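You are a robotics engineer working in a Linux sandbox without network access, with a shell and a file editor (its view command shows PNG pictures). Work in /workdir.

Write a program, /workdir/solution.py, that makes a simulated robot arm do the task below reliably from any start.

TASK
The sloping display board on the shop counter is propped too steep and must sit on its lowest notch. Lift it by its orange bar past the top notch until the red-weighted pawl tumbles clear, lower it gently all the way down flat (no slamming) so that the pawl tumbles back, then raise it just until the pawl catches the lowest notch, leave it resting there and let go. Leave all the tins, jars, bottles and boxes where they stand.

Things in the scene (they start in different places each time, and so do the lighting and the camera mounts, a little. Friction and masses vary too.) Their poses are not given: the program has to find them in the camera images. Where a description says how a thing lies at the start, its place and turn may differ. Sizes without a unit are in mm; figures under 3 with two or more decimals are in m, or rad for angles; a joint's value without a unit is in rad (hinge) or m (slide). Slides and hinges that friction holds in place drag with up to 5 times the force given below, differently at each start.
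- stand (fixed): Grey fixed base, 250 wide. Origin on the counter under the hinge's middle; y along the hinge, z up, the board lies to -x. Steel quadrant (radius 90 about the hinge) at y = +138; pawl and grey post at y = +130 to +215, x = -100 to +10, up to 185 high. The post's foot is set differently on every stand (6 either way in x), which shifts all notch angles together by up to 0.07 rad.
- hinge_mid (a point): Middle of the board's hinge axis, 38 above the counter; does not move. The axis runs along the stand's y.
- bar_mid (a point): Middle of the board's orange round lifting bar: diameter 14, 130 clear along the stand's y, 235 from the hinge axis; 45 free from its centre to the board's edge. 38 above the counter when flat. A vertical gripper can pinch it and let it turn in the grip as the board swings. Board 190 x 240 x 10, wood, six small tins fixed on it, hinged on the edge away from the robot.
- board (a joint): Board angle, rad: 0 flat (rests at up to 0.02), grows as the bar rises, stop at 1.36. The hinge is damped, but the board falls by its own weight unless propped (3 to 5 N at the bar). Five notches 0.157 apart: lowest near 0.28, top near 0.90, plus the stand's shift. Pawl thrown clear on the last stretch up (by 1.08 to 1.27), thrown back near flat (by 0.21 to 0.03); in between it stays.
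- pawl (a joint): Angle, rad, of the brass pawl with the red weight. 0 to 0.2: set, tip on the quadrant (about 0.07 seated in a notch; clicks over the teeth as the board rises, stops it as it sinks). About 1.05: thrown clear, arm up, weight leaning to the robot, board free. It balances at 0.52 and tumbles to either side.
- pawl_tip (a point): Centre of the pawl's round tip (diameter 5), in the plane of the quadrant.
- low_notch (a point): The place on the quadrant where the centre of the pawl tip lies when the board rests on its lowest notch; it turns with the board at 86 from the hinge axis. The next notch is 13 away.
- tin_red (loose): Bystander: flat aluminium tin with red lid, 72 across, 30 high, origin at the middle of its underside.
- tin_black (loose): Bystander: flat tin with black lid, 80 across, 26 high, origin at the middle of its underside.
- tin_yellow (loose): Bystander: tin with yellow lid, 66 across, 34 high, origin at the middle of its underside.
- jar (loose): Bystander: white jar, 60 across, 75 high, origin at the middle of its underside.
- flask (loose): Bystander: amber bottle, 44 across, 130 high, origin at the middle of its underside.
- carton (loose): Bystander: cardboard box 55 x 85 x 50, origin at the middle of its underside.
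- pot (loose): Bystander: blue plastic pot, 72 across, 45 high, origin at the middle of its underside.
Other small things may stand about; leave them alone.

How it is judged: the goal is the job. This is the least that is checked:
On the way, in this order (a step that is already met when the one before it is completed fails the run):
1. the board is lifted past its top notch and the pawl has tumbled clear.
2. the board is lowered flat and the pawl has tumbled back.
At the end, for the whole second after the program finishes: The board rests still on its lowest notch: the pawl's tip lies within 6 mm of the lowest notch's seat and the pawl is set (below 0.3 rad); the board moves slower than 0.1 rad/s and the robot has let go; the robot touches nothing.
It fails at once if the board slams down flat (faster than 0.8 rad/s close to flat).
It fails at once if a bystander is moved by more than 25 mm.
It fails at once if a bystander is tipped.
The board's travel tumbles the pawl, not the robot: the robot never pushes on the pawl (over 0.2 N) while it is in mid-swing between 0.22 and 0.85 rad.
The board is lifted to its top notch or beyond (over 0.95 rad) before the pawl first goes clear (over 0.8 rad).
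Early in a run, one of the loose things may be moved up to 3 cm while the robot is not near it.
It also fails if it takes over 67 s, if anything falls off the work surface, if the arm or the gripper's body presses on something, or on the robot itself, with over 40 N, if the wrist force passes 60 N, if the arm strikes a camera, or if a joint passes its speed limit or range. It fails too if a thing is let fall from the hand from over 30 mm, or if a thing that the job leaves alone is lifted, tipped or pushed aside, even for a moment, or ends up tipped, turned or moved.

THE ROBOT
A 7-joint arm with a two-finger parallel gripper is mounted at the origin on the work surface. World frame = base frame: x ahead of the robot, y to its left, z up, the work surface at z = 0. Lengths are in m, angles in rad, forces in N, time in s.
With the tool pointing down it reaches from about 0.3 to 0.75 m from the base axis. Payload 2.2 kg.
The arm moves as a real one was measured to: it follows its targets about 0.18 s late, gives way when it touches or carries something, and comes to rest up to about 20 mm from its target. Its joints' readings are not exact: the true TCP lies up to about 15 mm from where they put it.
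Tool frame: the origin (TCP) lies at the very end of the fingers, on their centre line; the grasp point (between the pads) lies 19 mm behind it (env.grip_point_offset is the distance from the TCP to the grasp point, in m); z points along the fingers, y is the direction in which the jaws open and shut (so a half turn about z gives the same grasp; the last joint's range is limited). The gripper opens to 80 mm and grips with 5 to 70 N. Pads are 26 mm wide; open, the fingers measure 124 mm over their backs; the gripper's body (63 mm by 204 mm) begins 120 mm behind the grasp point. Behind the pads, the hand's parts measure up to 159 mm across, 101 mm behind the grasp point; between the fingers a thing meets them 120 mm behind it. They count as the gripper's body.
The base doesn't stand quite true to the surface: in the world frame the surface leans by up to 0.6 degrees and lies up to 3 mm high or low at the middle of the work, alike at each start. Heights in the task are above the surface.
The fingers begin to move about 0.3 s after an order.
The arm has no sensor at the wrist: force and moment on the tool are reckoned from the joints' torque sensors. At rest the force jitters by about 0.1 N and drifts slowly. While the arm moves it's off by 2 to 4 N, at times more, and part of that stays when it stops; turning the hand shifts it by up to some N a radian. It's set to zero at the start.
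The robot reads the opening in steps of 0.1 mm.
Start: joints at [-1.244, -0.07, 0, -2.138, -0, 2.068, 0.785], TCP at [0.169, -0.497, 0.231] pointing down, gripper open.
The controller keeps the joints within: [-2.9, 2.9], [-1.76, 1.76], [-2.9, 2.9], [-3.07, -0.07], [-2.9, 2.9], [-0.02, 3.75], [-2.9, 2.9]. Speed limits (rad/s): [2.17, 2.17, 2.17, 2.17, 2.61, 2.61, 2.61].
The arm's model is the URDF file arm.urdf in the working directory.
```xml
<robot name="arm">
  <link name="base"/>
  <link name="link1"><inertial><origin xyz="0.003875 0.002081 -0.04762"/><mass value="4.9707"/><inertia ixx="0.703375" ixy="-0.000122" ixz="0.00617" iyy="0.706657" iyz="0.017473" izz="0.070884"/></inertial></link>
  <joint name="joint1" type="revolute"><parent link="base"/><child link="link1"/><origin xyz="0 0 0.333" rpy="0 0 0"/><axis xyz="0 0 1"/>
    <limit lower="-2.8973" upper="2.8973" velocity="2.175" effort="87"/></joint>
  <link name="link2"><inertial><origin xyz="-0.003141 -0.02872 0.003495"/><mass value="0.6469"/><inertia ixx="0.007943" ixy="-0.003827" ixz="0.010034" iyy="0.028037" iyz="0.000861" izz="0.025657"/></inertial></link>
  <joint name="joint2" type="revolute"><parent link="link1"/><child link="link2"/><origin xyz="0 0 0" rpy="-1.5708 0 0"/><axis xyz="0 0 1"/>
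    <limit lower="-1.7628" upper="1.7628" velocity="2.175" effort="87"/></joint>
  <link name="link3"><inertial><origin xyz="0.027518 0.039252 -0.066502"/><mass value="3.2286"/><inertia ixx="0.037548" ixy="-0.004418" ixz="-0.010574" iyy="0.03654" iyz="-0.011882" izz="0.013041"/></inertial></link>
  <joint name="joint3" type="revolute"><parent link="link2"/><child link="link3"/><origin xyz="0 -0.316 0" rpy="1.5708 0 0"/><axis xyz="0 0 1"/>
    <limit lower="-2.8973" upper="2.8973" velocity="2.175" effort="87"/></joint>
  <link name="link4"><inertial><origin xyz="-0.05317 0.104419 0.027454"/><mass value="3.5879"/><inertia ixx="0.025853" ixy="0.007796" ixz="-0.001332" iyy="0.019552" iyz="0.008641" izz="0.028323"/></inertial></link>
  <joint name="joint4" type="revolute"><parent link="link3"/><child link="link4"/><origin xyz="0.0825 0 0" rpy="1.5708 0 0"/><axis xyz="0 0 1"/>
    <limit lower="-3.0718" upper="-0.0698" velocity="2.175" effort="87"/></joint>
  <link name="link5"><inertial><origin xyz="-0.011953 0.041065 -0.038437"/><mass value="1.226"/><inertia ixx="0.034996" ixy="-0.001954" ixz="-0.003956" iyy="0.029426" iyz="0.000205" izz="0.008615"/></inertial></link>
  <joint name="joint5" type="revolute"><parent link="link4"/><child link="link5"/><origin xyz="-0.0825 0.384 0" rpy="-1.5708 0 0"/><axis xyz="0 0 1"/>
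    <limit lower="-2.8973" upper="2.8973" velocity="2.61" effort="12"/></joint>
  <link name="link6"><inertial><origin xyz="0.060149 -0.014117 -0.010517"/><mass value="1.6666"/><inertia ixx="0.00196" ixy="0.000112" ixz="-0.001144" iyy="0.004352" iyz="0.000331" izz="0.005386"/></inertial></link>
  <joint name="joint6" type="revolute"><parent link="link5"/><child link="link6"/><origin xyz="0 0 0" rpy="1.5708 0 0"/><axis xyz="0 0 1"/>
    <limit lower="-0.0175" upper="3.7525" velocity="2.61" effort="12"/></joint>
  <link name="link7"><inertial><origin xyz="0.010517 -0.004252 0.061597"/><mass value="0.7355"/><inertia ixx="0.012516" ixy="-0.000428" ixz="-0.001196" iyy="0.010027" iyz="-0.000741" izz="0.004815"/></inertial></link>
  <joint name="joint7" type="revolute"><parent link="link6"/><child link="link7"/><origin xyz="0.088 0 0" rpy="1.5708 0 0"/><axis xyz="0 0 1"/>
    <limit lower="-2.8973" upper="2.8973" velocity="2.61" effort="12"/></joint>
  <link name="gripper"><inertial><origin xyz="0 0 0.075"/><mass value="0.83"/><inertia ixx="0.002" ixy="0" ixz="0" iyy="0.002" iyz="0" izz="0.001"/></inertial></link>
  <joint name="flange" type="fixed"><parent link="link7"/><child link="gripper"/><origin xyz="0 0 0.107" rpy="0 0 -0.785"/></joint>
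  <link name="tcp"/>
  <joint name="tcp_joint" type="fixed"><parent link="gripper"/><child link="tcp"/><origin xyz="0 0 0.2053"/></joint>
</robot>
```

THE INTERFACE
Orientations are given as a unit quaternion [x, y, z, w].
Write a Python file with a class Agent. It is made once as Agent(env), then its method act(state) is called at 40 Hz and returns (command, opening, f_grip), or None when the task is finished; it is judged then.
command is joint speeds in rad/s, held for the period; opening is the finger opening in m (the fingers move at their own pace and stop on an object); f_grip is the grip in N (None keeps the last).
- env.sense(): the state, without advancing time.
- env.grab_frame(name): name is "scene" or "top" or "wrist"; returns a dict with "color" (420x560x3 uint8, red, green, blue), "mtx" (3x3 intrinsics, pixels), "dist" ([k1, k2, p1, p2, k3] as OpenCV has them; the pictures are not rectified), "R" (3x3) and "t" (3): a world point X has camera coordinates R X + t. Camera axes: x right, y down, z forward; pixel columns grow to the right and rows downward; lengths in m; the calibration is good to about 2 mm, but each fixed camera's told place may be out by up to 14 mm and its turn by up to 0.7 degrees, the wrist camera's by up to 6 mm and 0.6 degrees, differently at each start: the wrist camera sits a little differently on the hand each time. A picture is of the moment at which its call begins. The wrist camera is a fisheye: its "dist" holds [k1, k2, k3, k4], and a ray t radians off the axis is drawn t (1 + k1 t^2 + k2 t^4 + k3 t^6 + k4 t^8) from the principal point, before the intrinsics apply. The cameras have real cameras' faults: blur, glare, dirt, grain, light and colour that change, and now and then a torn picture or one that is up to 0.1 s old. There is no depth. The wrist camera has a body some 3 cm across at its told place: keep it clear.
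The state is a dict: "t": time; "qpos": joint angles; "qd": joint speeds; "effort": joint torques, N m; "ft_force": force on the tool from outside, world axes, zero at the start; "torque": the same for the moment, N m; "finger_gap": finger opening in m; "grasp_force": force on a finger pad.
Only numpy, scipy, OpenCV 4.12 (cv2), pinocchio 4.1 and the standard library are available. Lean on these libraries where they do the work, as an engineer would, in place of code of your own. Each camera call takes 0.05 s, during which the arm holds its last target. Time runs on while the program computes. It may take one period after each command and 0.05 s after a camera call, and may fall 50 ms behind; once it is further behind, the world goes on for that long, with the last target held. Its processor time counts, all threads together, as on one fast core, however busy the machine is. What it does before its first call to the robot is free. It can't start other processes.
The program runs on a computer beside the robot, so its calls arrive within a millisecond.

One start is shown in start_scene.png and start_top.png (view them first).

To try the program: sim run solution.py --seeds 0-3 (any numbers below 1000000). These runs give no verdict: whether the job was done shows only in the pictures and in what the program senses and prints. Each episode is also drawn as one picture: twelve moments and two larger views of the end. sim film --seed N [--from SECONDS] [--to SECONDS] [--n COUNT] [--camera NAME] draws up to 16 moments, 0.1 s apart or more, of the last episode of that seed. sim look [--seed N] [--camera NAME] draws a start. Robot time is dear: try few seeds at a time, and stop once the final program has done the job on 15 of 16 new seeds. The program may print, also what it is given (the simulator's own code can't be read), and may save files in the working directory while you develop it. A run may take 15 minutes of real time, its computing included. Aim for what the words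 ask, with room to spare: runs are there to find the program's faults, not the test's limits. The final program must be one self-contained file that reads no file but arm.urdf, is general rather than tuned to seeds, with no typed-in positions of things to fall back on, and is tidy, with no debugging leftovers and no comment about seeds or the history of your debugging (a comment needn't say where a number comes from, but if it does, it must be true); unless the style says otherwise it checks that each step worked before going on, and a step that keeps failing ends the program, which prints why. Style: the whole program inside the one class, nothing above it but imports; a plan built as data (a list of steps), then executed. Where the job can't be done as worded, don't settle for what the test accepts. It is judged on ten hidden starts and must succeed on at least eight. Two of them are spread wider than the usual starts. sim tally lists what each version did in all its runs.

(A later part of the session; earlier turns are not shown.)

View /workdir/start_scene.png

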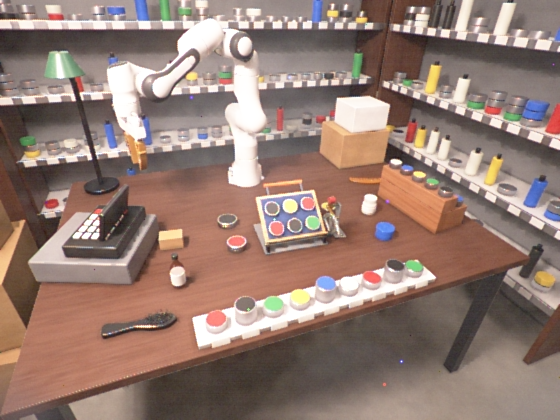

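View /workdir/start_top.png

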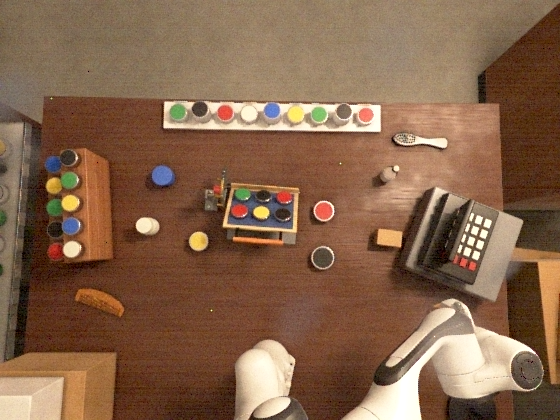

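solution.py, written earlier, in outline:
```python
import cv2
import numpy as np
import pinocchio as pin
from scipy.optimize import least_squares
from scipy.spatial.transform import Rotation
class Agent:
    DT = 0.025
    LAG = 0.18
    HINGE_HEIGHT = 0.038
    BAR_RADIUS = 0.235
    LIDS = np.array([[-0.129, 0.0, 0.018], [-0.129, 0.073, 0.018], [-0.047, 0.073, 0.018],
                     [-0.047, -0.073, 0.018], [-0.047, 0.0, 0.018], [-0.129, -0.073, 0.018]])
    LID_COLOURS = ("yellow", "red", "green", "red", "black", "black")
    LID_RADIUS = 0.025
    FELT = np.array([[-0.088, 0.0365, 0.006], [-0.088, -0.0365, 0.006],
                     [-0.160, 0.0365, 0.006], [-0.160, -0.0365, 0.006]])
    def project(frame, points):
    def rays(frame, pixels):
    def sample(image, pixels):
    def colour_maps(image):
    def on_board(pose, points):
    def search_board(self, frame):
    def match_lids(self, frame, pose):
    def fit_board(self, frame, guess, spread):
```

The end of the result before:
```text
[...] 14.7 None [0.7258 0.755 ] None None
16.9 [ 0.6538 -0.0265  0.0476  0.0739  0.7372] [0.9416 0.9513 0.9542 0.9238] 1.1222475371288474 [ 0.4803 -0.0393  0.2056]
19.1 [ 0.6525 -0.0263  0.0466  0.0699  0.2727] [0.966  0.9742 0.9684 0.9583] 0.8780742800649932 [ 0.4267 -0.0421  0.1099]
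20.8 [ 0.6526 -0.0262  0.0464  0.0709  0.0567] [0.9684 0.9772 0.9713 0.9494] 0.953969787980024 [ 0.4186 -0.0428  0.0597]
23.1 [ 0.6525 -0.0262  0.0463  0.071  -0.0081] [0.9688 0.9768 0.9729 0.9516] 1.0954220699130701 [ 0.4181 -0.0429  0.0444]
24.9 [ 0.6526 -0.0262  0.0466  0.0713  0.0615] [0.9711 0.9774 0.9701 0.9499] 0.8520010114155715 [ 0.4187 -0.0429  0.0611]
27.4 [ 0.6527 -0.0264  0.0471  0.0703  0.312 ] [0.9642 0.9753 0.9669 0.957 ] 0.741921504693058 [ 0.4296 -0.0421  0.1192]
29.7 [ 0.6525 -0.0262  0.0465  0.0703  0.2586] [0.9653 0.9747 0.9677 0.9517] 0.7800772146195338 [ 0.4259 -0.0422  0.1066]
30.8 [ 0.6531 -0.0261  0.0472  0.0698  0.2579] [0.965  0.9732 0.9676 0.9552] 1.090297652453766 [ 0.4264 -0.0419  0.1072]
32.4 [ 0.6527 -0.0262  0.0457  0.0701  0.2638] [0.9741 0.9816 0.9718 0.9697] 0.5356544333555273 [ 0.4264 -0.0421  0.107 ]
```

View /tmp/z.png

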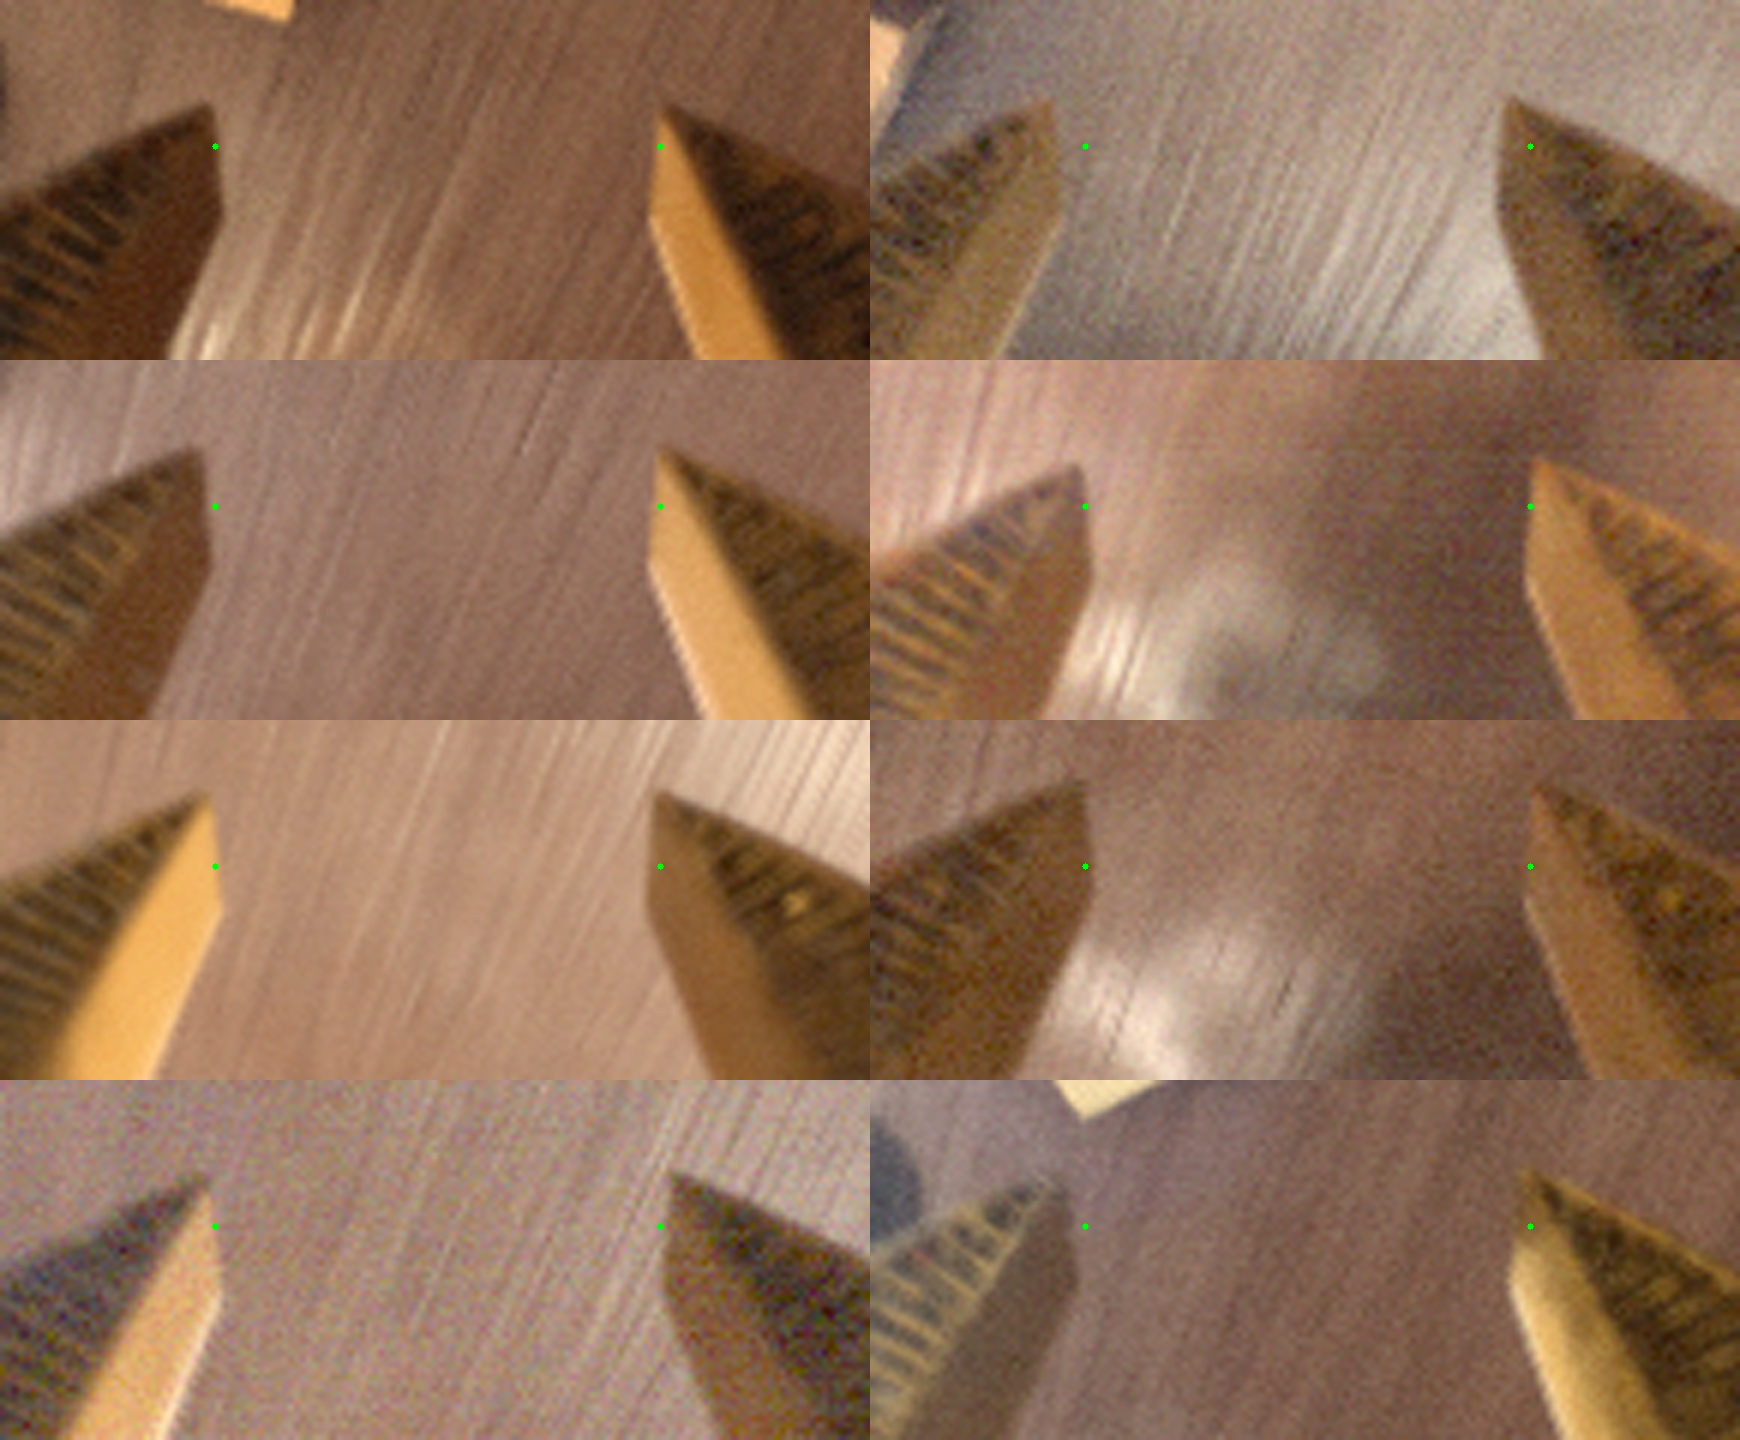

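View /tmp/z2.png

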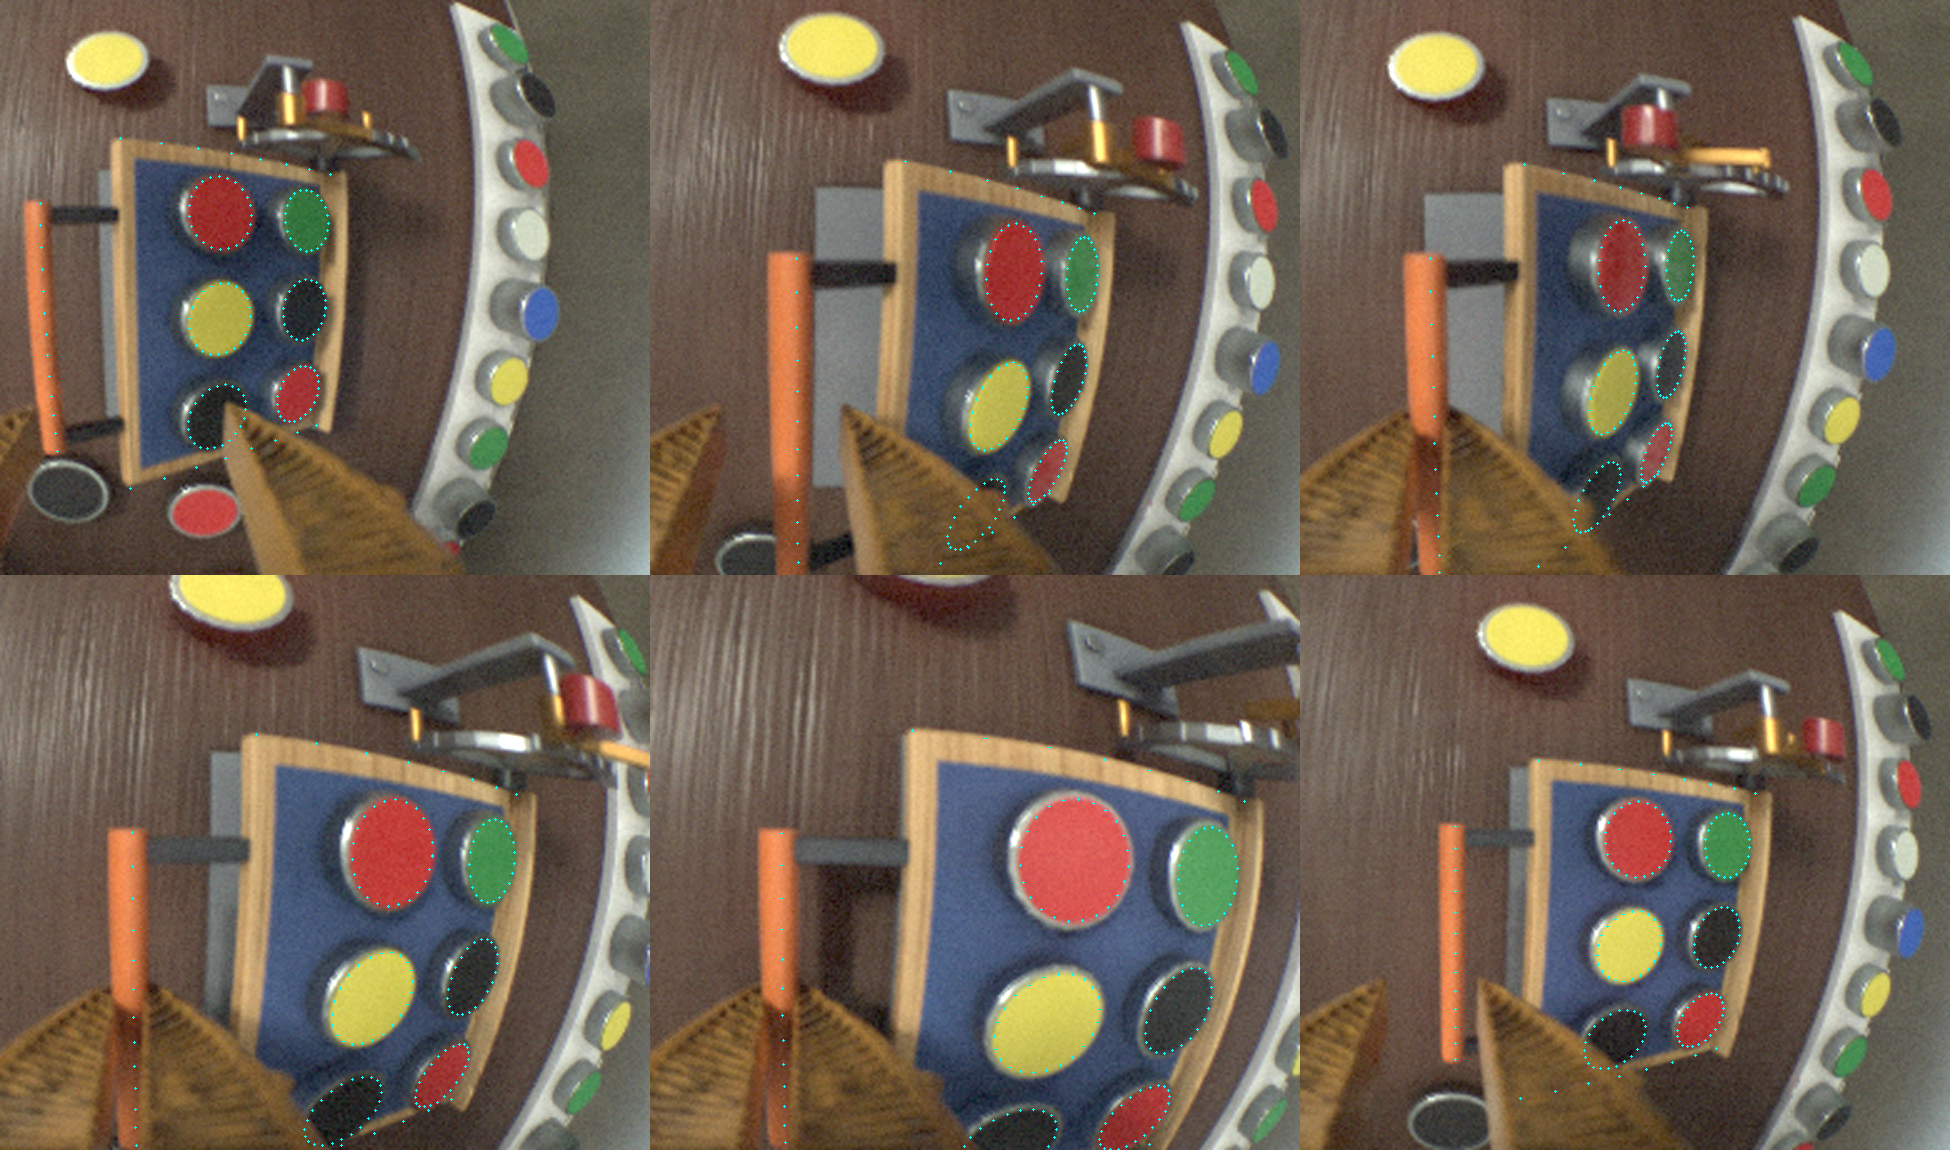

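```bash
cd /workdir; cat > dev/v4.py <<'E'
import sys;sys.path.insert(0,'.')
import pickle,glob,cv2,numpy as np
from solution import Agent
import pinocchio as pin
from scipy.spatial.transform import Rotation as Ro
np.set_printoptions(precision=4,suppress=True,linewidth=200)
A=Agent.__new__(Agent)
m=pin.buildModelFromUrdf('arm.urdf');D=m.createData()
def fk(q):
    pin.framesForwardKinematics(m,D,q);return D.oMf[m.getFrameId('tcp')].translation.copy()
log,fr=pickle.load(open(sorted(glob.glob('data/t2_*'))[-1],'rb'))
P=np.array([0.653,-0.0263,0.0466,0.0717,0]);R=Ro.from_euler('Z',-P[3])
T=[];rays=[]
for s,f in [(s,f) for n,s,f in fr if n=='wrist']:
    c=A.project(f,A.on_board(P,np.array([-.05,.155,.125])))
    x,y=(c-40).astype(int);im=f['color'][y:y+80,x:x+80]
    red=cv2.GaussianBlur(A.colour_maps(im.astype(np.float32))['red'],(0,0),1)
    n,l,st,ce=cv2.connectedComponentsWithStats((red>24).astype(np.uint8))
    k=1+np.argmin(np.linalg.norm(ce[1:]-40,axis=1)+1000*(st[1:,4]<80))
    d=R.apply(A.rays(f,ce[k]+[x,y])[0]);e=R.apply(-f['R'].T@f['t']-P[:3]);rays.append((e,d/np.linalg.norm(d)))
    print('%.1f'%s['t'],st[k,4],e,e+d*(.156-e[1])/d[1])
    im=cv2.resize(im[...,::-1]*1.8,None,fx=4,fy=4).clip(0,255).astype(np.uint8);cv2.circle(im,tuple((ce[k]*4+2).astype(int).tolist()),3,(0,255,0),-1);T.append(im)
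cv2.imwrite('/tmp/z.png',cv2.vconcat([cv2.hconcat(T[i:i+4]) for i in range(0,16,4)]))
for idx in([0,1,2,3,4,10,11,12,13,15],[6,7,8]):
    M=[np.eye(3)-np.outer(rays[i][1],rays[i][1]) for i in idx]
    X=np.linalg.solve(sum(M),sum(m_@rays[i][0] for m_,i in zip(M,idx)));print(X,[round(np.linalg.norm(m_@(X-rays[i][0])),4) for m_,i in zip(M,idx)])
f0=[s for s,_,_ in log if s['t']>8.1][0]['ft_force']
H=P[:3]-[0,0,.025]
for s,qs,qg in log[::6]:
    if s['t']<8:continue
    d=R.apply(fk(s['qpos'])-H);c=R.apply(fk(qs)-H);a=np.arctan2(d[2],-d[0]);F=Ro.from_euler('ZY',[P[3],a]).inv().apply(s['ft_force']-f0)
    print('%.2f a %.3f cmd %.3f r %.1f rc %.1f'%(s['t'],a,np.arctan2(c[2],-c[0]),np.hypot(d[0],d[2])*1e3-235,np.hypot(c[0],c[2])*1e3-235),F.round(1))
E
python3 dev/v4.py
```

View /tmp/z.png

```text
4.1 313 [-0.1391  0.0507  0.3705] [-0.0408  0.156   0.1001]
5.9 263 [-0.2021  0.0844  0.3434] [-0.0236  0.156   0.0997]
8.2 359 [-0.1951  0.0833  0.2855] [-0.0257  0.156   0.1099]
9.5 365 [-0.193   0.0835  0.2865] [-0.0235  0.156   0.1083]
11.4 367 [-0.1221  0.0818  0.3579] [-0.0385  0.156   0.0887]
13.1 247 [-0.0925  0.0814  0.3757] [-0.0553  0.156   0.09  ]
14.7 203 [-0.0595  0.0809  0.3891] [-0.0827  0.156   0.0764]
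16.9 169 [-0.1659  0.0833  0.3216] [0.0089 0.156  0.0657]
19.1 420 [-0.2227  0.0848  0.2273] [-0.0551  0.156   0.1135]
20.8 185 [-0.228   0.0844  0.1796] [-0.0186  0.156   0.1112]
23.1 215 [-0.2301  0.0847  0.1642] [-0.0152  0.156   0.1106]
24.9 192 [-0.2253  0.0838  0.1802] [-0.0187  0.156   0.1115]
27.4 309 [-0.2176  0.0838  0.2386] [-0.0235  0.156   0.1161]
29.7 152 [-0.2224  0.0843  0.2258] [-0.0261  0.156   0.1122]
30.8 134 [-0.2301  0.0856  0.2157] [-0.0234  0.156   0.1129]
32.4 248 [-0.2322  0.0838  0.3103] [-0.0191  0.156   0.1065]
[-0.0441  0.148   0.124 ] [np.float64(0.005), np.float64(0.0022), np.float64(0.0037), np.float64(0.0041), np.float64(0.0052), np.float64(0.0063), np.float64(0.004), np.float64(0.0045), np.float64(0.0017), np.float64(0.0047)]
[-0.0695  0.1389  0.1422] [np.float64(0.0084), np.float64(0.023), np.float64(0.017)]
8.10 a 0.567 cmd 0.597 r -0.6 rc 1.9 [-0.1 -0.   0. ]
8.35 a 0.567 cmd 0.599 r -0.6 rc 2.3 [-0.1 -0.   0. ]
8.50 a 0.567 cmd 0.599 r -0.6 rc 2.3 [-0.   0.   0.1]
8.65 a 0.567 cmd 0.599 r -0.6 rc 2.3 [-0.1  0.  -0. ]
8.80 a 0.567 cmd 0.599 r -0.6 rc 2.3 [-0.2  0.1 -0.1]
8.95 a 0.568 cmd 0.599 r -0.9 rc 2.3 [ 5.7  0.8 -0.6]
9.10 a 0.582 cmd 0.599 r -3.9 rc 2.3 [ 6.  -1.  -2.9]
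9.25 a 0.582 cmd 0.599 r -3.9 rc 2.3 [ 5.9 -1.  -2.6]
9.40 a 0.582 cmd 0.599 r -3.9 rc 2.3 [ 5.9 -0.9 -2.7]
9.65 a 0.582 cmd 0.604 r -3.9 rc 2.3 [ 5.9 -0.9 -2.6]
9.80 a 0.582 cmd 0.633 r -3.9 rc 2.4 [ 5.7 -0.9 -2.6]
9.95 a 0.584 cmd 0.684 r -3.9 rc 2.6 [ 5.9 -0.7 -4.3]
10.10 a 0.611 cmd 0.753 r -3.9 rc 2.9 [ 8.2 -0.6 -4.4]
10.25 a 0.668 cmd 0.829 r -3.6 rc 3.5 [ 7.7 -0.1 -5.5]
10.40 a 0.738 cmd 0.904 r -3.0 rc 4.1 [ 7.9 -1.1 -4.1]
10.55 a 0.811 cmd 0.971 r -2.3 rc 4.9 [ 6.5 -0.2 -5.3]
10.70 a 0.879 cmd 1.023 r -1.7 rc 5.5 [ 7.  -0.3 -4.2]
10.85 a 0.938 cmd 1.054 r -1.2 rc 5.9 [ 5.5  0.7 -2.4]
11.00 a 0.981 cmd 1.060 r -0.8 rc 6.0 [ 5.  -0.2 -2.3]
11.15 a 1.003 cmd 1.060 r -0.7 rc 6.0 [ 5.6 -0.9 -2.4]
11.30 a 1.008 cmd 1.057 r -0.7 rc 6.0 [ 5.5 -2.1 -2.6]
11.45 a 1.008 cmd 1.055 r -0.7 rc 5.9 [ 4.9 -1.9 -2.5]
11.70 a 1.008 cmd 1.063 r -0.7 rc 6.0 [ 5.  -2.  -2.5]
11.85 a 1.009 cmd 1.086 r -0.7 rc 6.3 [ 4.9 -2.6 -2.8]
12.00 a 1.021 cmd 1.117 r -0.6 rc 6.7 [ 5.4 -2.3 -2.7]
12.15 a 1.046 cmd 1.151 r -0.3 rc 7.1 [ 4.7 -2.  -2.2]
12.30 a 1.078 cmd 1.181 r 0.0 rc 7.4 [ 2.  -1.2 -1.6]
12.45 a 1.111 cmd 1.200 r 0.4 rc 7.7 [ 2.  -1.  -2.5]
12.60 a 1.139 cmd 1.204 r 0.7 rc 7.7 [ 1.7  0.2 -1.9]
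12.75 a 1.154 cmd 1.203 r 0.7 rc 7.7 [ 1.2  0.  -2.5]
12.90 a 1.158 cmd 1.200 r 0.8 rc 7.6 [ 2.2 -0.  -2. ]
13.05 a 1.158 cmd 1.197 r 0.8 rc 7.6 [ 2.5 -0.2 -2. ]
13.30 a 1.158 cmd 1.206 r 0.8 rc 7.7 [ 2.5 -0.2 -1.9]
13.45 a 1.159 cmd 1.228 r 0.8 rc 7.9 [ 2.3 -0.  -1.9]
13.60 a 1.170 cmd 1.259 r 0.9 rc 8.2 [ 3.6 -1.1 -1.9]
13.75 a 1.194 cmd 1.294 r 1.2 rc 8.6 [ 4.9 -0.1 -2. ]
13.90 a 1.226 cmd 1.324 r 1.6 rc 8.9 [ 5.  -0.3 -3.5]
14.05 a 1.260 cmd 1.343 r 1.9 rc 9.1 [ 2.1 -1.7 -1.1]
14.20 a 1.288 cmd 1.347 r 2.2 rc 9.1 [ 2.5 -0.9 -0.1]
14.35 a 1.304 cmd 1.346 r 2.3 rc 9.1 [ 1.1 -1.8 -1.9]
14.50 a 1.309 cmd 1.343 r 2.4 rc 9.1 [ 3.3 -1.3 -2.7]
14.65 a 1.310 cmd 1.339 r 2.4 rc 9.0 [ 3.  -1.4 -2.6]
14.90 a 1.309 cmd 1.321 r 2.4 rc 8.9 [ 3.1 -1.2 -2.5]
15.05 a 1.309 cmd 1.283 r 2.4 rc 8.5 [ 3.2 -1.3 -2.3]
15.20 a 1.306 cmd 1.226 r 2.3 rc 8.1 [ 0.3 -1.6 -0.8]
15.35 a 1.272 cmd 1.153 r 2.1 rc 7.7 [ 1.1 -2.9  2.5]
15.50 a 1.216 cmd 1.073 r 1.8 rc 7.5 [ 1.5 -3.2  3. ]
15.65 a 1.146 cmd 0.992 r 1.4 rc 7.5 [ 1.1 -2.6  1.3]
15.80 a 1.065 cmd 0.915 r 0.9 rc 7.8 [ 0.7 -2.9  1.2]
15.95 a 0.983 cmd 0.850 r 0.4 rc 8.2 [ 0.7 -3.8  1.3]
16.10 a 0.905 cmd 0.800 r -0.3 rc 8.6 [-0.1 -4.3  1.6]
16.25 a 0.837 cmd 0.771 r -0.3 rc 8.8 [ 2.  -2.4 -0.3]
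16.40 a 0.789 cmd 0.766 r -0.3 rc 8.9 [ 1.9 -4.5 -1.2]
16.55 a 0.765 cmd 0.771 r -0.3 rc 8.9 [ 3.  -2.9 -0.7]
16.70 a 0.762 cmd 0.778 r -0.3 rc 8.8 [ 2.4 -2.7 -1. ]
16.85 a 0.762 cmd 0.786 r -0.3 rc 8.8 [ 2.7 -2.3 -1.2]
17.10 a 0.763 cmd 0.785 r -0.3 rc 8.8 [ 2.9 -2.3 -1.5]
17.25 a 0.764 cmd 0.764 r -0.3 rc 8.9 [ 2.5 -1.8 -1.3]
17.40 a 0.761 cmd 0.723 r -0.4 rc 8.9 [ 1.9 -2.6 -0.2]
17.55 a 0.740 cmd 0.665 r -0.6 rc 8.8 [ 2.1 -2.1 -0.1]
17.70 a 0.694 cmd 0.597 r -0.7 rc 8.7 [ 3.3 -1.1 -1.1]
17.85 a 0.629 cmd 0.526 r -0.9 rc 8.6 [ 3.3 -1.6  1.3]
18.00 a 0.556 cmd 0.457 r -1.1 rc 8.7 [ 2.5 -2.6  0. ]
18.15 a 0.485 cmd 0.395 r -1.4 rc 8.7 [ 5.2 -3.4  0.6]
18.30 a 0.430 cmd 0.343 r -1.8 rc 8.8 [ 8.4 -3.3 -0.7]
18.45 a 0.385 cmd 0.304 r -2.1 rc 8.9 [ 5.8 -3.  -1.7]
18.60 a 0.344 cmd 0.283 r -2.3 rc 9.0 [ 8.1 -2.7 -1.7]
18.75 a 0.314 cmd 0.279 r -2.4 rc 9.0 [ 8.7 -3.8 -2.2]
18.90 a 0.299 cmd 0.278 r -2.3 rc 9.0 [ 8.4 -4.1 -1.7]
19.05 a 0.296 cmd 0.278 r -2.3 rc 9.0 [ 9.1 -4.9 -1.7]
19.30 a 0.296 cmd 0.275 r -2.3 rc 9.1 [ 9.  -5.  -1.7]
19.45 a 0.295 cmd 0.254 r -2.2 rc 9.2 [ 9.3 -5.5 -1.5]
19.60 a 0.287 cmd 0.217 r -2.3 rc 9.4 [ 7.7 -4.1 -1. ]
19.75 a 0.261 cmd 0.171 r -2.4 rc 9.6 [ 6.  -3.7 -2.3]
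19.90 a 0.218 cmd 0.126 r -2.6 rc 9.8 [ 7.1 -2.6 -1.3]
20.05 a 0.169 cmd 0.090 r -2.9 rc 10.1 [ 5.4 -2.9 -2.8]
20.20 a 0.126 cmd 0.073 r -3.2 rc 10.2 [ 5.9 -1.6 -1.1]
20.35 a 0.097 cmd 0.073 r -3.4 rc 10.2 [ 6.3 -1.2 -4. ]
20.50 a 0.087 cmd 0.075 r -3.5 rc 10.2 [ 7.5 -2.2 -3.7]
20.65 a 0.087 cmd 0.077 r -3.5 rc 10.1 [ 7.6 -2.4 -3.5]
20.90 a 0.087 cmd 0.077 r -3.5 rc 10.1 [ 7.5 -2.6 -3.4]
21.05 a 0.087 cmd 0.071 r -3.5 rc 10.2 [ 7.4 -2.5 -3.4]
21.20 a 0.086 cmd 0.058 r -3.5 rc 10.2 [ 7.8 -2.5 -3.3]
21.35 a 0.082 cmd 0.042 r -3.5 rc 10.3 [ 6.7 -2.  -2.6]
21.50 a 0.070 cmd 0.022 r -3.7 rc 10.4 [ 5.8 -0.9 -1.3]
21.65 a 0.052 cmd 0.001 r -3.8 rc 10.5 [ 6.2 -1.7 -1.5]
21.80 a 0.031 cmd -0.021 r -4.0 rc 10.6 [ 7.4 -1.  -1.8]
21.95 a 0.024 cmd -0.042 r -4.1 rc 10.7 [1.1 0.2 9.9]
22.10 a 0.023 cmd -0.061 r -4.0 rc 10.8 [ 1.3  0.3 11. ]
22.25 a 0.023 cmd -0.076 r -4.1 rc 10.8 [ 0.   0.  14.6]
22.40 a 0.021 cmd -0.088 r -4.1 rc 10.9 [-0.6  0.4 16.4]
22.55 a 0.021 cmd -0.093 r -4.1 rc 10.9 [-1.5  0.4 18.6]
22.70 a 0.021 cmd -0.094 r -4.1 rc 10.9 [-1.6  0.4 19.1]
22.85 a 0.021 cmd -0.094 r -4.1 rc 10.9 [-1.6  0.4 19.1]
23.00 a 0.020 cmd -0.094 r -4.1 rc 10.9 [-1.7  0.5 19.3]
23.25 a 0.020 cmd -0.099 r -4.1 rc 10.9 [-1.6  0.5 19.4]
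23.40 a 0.019 cmd -0.104 r -4.1 rc 11.0 [-1.1  0.3 20.2]
23.55 a 0.019 cmd -0.091 r -4.1 rc 11.1 [-1.   0.6 20.7]
23.70 a 0.019 cmd -0.064 r -4.1 rc 10.7 [-1.   0.7 20.7]
23.85 a 0.019 cmd -0.027 r -4.1 rc 10.0 [-0.6  0.5 18.3]
24.00 a 0.020 cmd 0.016 r -4.1 rc 9.1 [2.4 0.6 9.7]
24.15 a 0.022 cmd 0.058 r -4.1 rc 8.1 [ 6.4 -0.3 -3.1]
24.30 a 0.028 cmd 0.092 r -4.0 rc 7.3 [ 5.1 -0.1 -3.6]
24.45 a 0.042 cmd 0.115 r -3.7 rc 6.9 [ 4.4  0.1 -4.5]
24.60 a 0.062 cmd 0.135 r -3.6 rc 6.8 [ 6.3  0.  -4.8]
24.75 a 0.084 cmd 0.151 r -3.4 rc 6.7 [ 5.4  1.  -4.5]
25.00 a 0.112 cmd 0.163 r -3.3 rc 6.8 [ 5.8  0.5 -4.5]
25.15 a 0.119 cmd 0.176 r -3.3 rc 6.8 [ 6.   0.7 -4.1]
25.30 a 0.126 cmd 0.193 r -3.3 rc 7.0 [ 5.9  1.5 -3.7]
25.45 a 0.139 cmd 0.215 r -3.2 rc 7.1 [ 5.6  1.2 -4.6]
25.60 a 0.158 cmd 0.238 r -3.0 rc 7.3 [ 6.3  1.5 -4.9]
25.75 a 0.181 cmd 0.263 r -2.9 rc 7.6 [ 8.1  1.  -4.6]
25.90 a 0.205 cmd 0.289 r -2.7 rc 7.8 [ 5.6  2.7 -5.9]
26.05 a 0.230 cmd 0.313 r -2.5 rc 8.1 [ 7.8 -0.6 -5.3]
26.20 a 0.255 cmd 0.336 r -2.3 rc 8.4 [ 6.6  2.6 -5.9]
26.35 a 0.278 cmd 0.357 r -2.1 rc 8.6 [ 7.8  1.4 -5.1]
26.50 a 0.299 cmd 0.374 r -1.8 rc 8.8 [ 7.1  0.9 -6.3]
26.65 a 0.317 cmd 0.387 r -1.6 rc 8.9 [ 6.4  0.4 -3.5]
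26.80 a 0.331 cmd 0.394 r -1.5 rc 9.0 [ 6.3  0.1 -3.6]
26.95 a 0.341 cmd 0.396 r -1.4 rc 9.1 [ 6.8  0.8 -5.4]
27.10 a 0.344 cmd 0.396 r -1.4 rc 9.1 [ 7.1  0.8 -4.8]
27.25 a 0.345 cmd 0.396 r -1.4 rc 9.1 [ 7.   0.5 -5. ]
27.40 a 0.345 cmd 0.396 r -1.4 rc 9.1 [ 7.   0.6 -5. ]
27.65 a 0.345 cmd 0.391 r -1.4 rc 9.0 [ 6.9  0.5 -5.1]
27.80 a 0.345 cmd 0.380 r -1.4 rc 8.9 [ 7.   0.6 -5. ]
27.95 a 0.345 cmd 0.365 r -1.4 rc 8.7 [ 7.   0.6 -5.1]
28.10 a 0.344 cmd 0.346 r -1.3 rc 8.4 [ 7.3  0.5 -4.5]
28.25 a 0.344 cmd 0.325 r -1.2 rc 8.2 [ 9.6  0.1 -4.4]
28.40 a 0.337 cmd 0.303 r -1.3 rc 7.9 [ 9.8 -2.1 -3.1]
28.55 a 0.321 cmd 0.282 r -1.5 rc 7.6 [ 7.7 -2.4 -3.4]
28.70 a 0.301 cmd 0.263 r -1.7 rc 7.4 [ 8.1 -1.4 -4.2]
28.85 a 0.289 cmd 0.247 r -1.9 rc 7.2 [ 3.3 -0.4  3.8]
29.00 a 0.289 cmd 0.237 r -1.9 rc 7.1 [3.8 0.1 4. ]
29.15 a 0.288 cmd 0.232 r -1.9 rc 7.0 [3.4 1.  5.5]
29.30 a 0.288 cmd 0.232 r -1.9 rc 7.0 [3.  1.  5.8]
29.45 a 0.288 cmd 0.232 r -1.9 rc 7.0 [3.  1.  5.8]
29.60 a 0.288 cmd 0.232 r -1.9 rc 7.0 [3.  1.  5.9]
29.85 a 0.288 cmd 0.232 r -1.9 rc 7.1 [3.1 1.  5.8]
30.00 a 0.288 cmd 0.232 r -1.9 rc 7.1 [3.1 1.  5.8]
30.15 a 0.287 cmd 0.232 r -1.8 rc 7.1 [5.9 0.3 0.8]
30.30 a 0.258 cmd 0.232 r 2.9 rc 7.1 [ 1.3  1.3 -1.3]
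30.45 a 0.236 cmd 0.232 r 6.8 rc 7.1 [ 4.   2.9 -0.4]
30.60 a 0.232 cmd 0.232 r 7.5 rc 7.1 [ 3.5  2.8 -0.2]
30.75 a 0.232 cmd 0.232 r 7.5 rc 7.1 [ 3.4  2.9 -0.3]
31.00 a 0.232 cmd 0.232 r 7.5 rc 5.8 [ 3.7  2.6 -0.2]
31.15 a 0.232 cmd 0.270 r 7.4 rc 6.8 [ 3.3  2.8 -0.5]
31.30 a 0.234 cmd 0.343 r 7.3 rc 11.2 [ 2.9  1.6 -1.1]
31.45 a 0.267 cmd 0.438 r 5.3 rc 20.6 [ 1.5  0.1 -2.2]
31.60 a 0.351 cmd 0.524 r 9.1 rc 33.6 [ 0.9  1.9 -1.5]
31.75 a 0.459 cmd 0.577 r 19.7 rc 44.6 [ 2.1  0.4 -1.6]
31.90 a 0.541 cmd 0.588 r 33.0 rc 48.3 [ 2.6  1.6 -0.9]
32.05 a 0.577 cmd 0.579 r 41.3 rc 47.4 [1.2 1.1 1.1]
32.20 a 0.580 cmd 0.567 r 42.5 rc 45.4 [ 1.5  0.2 -1.1]
32.35 a 0.577 cmd 0.555 r 42.6 rc 43.3 [ 0.6  0.9 -0.8]
```

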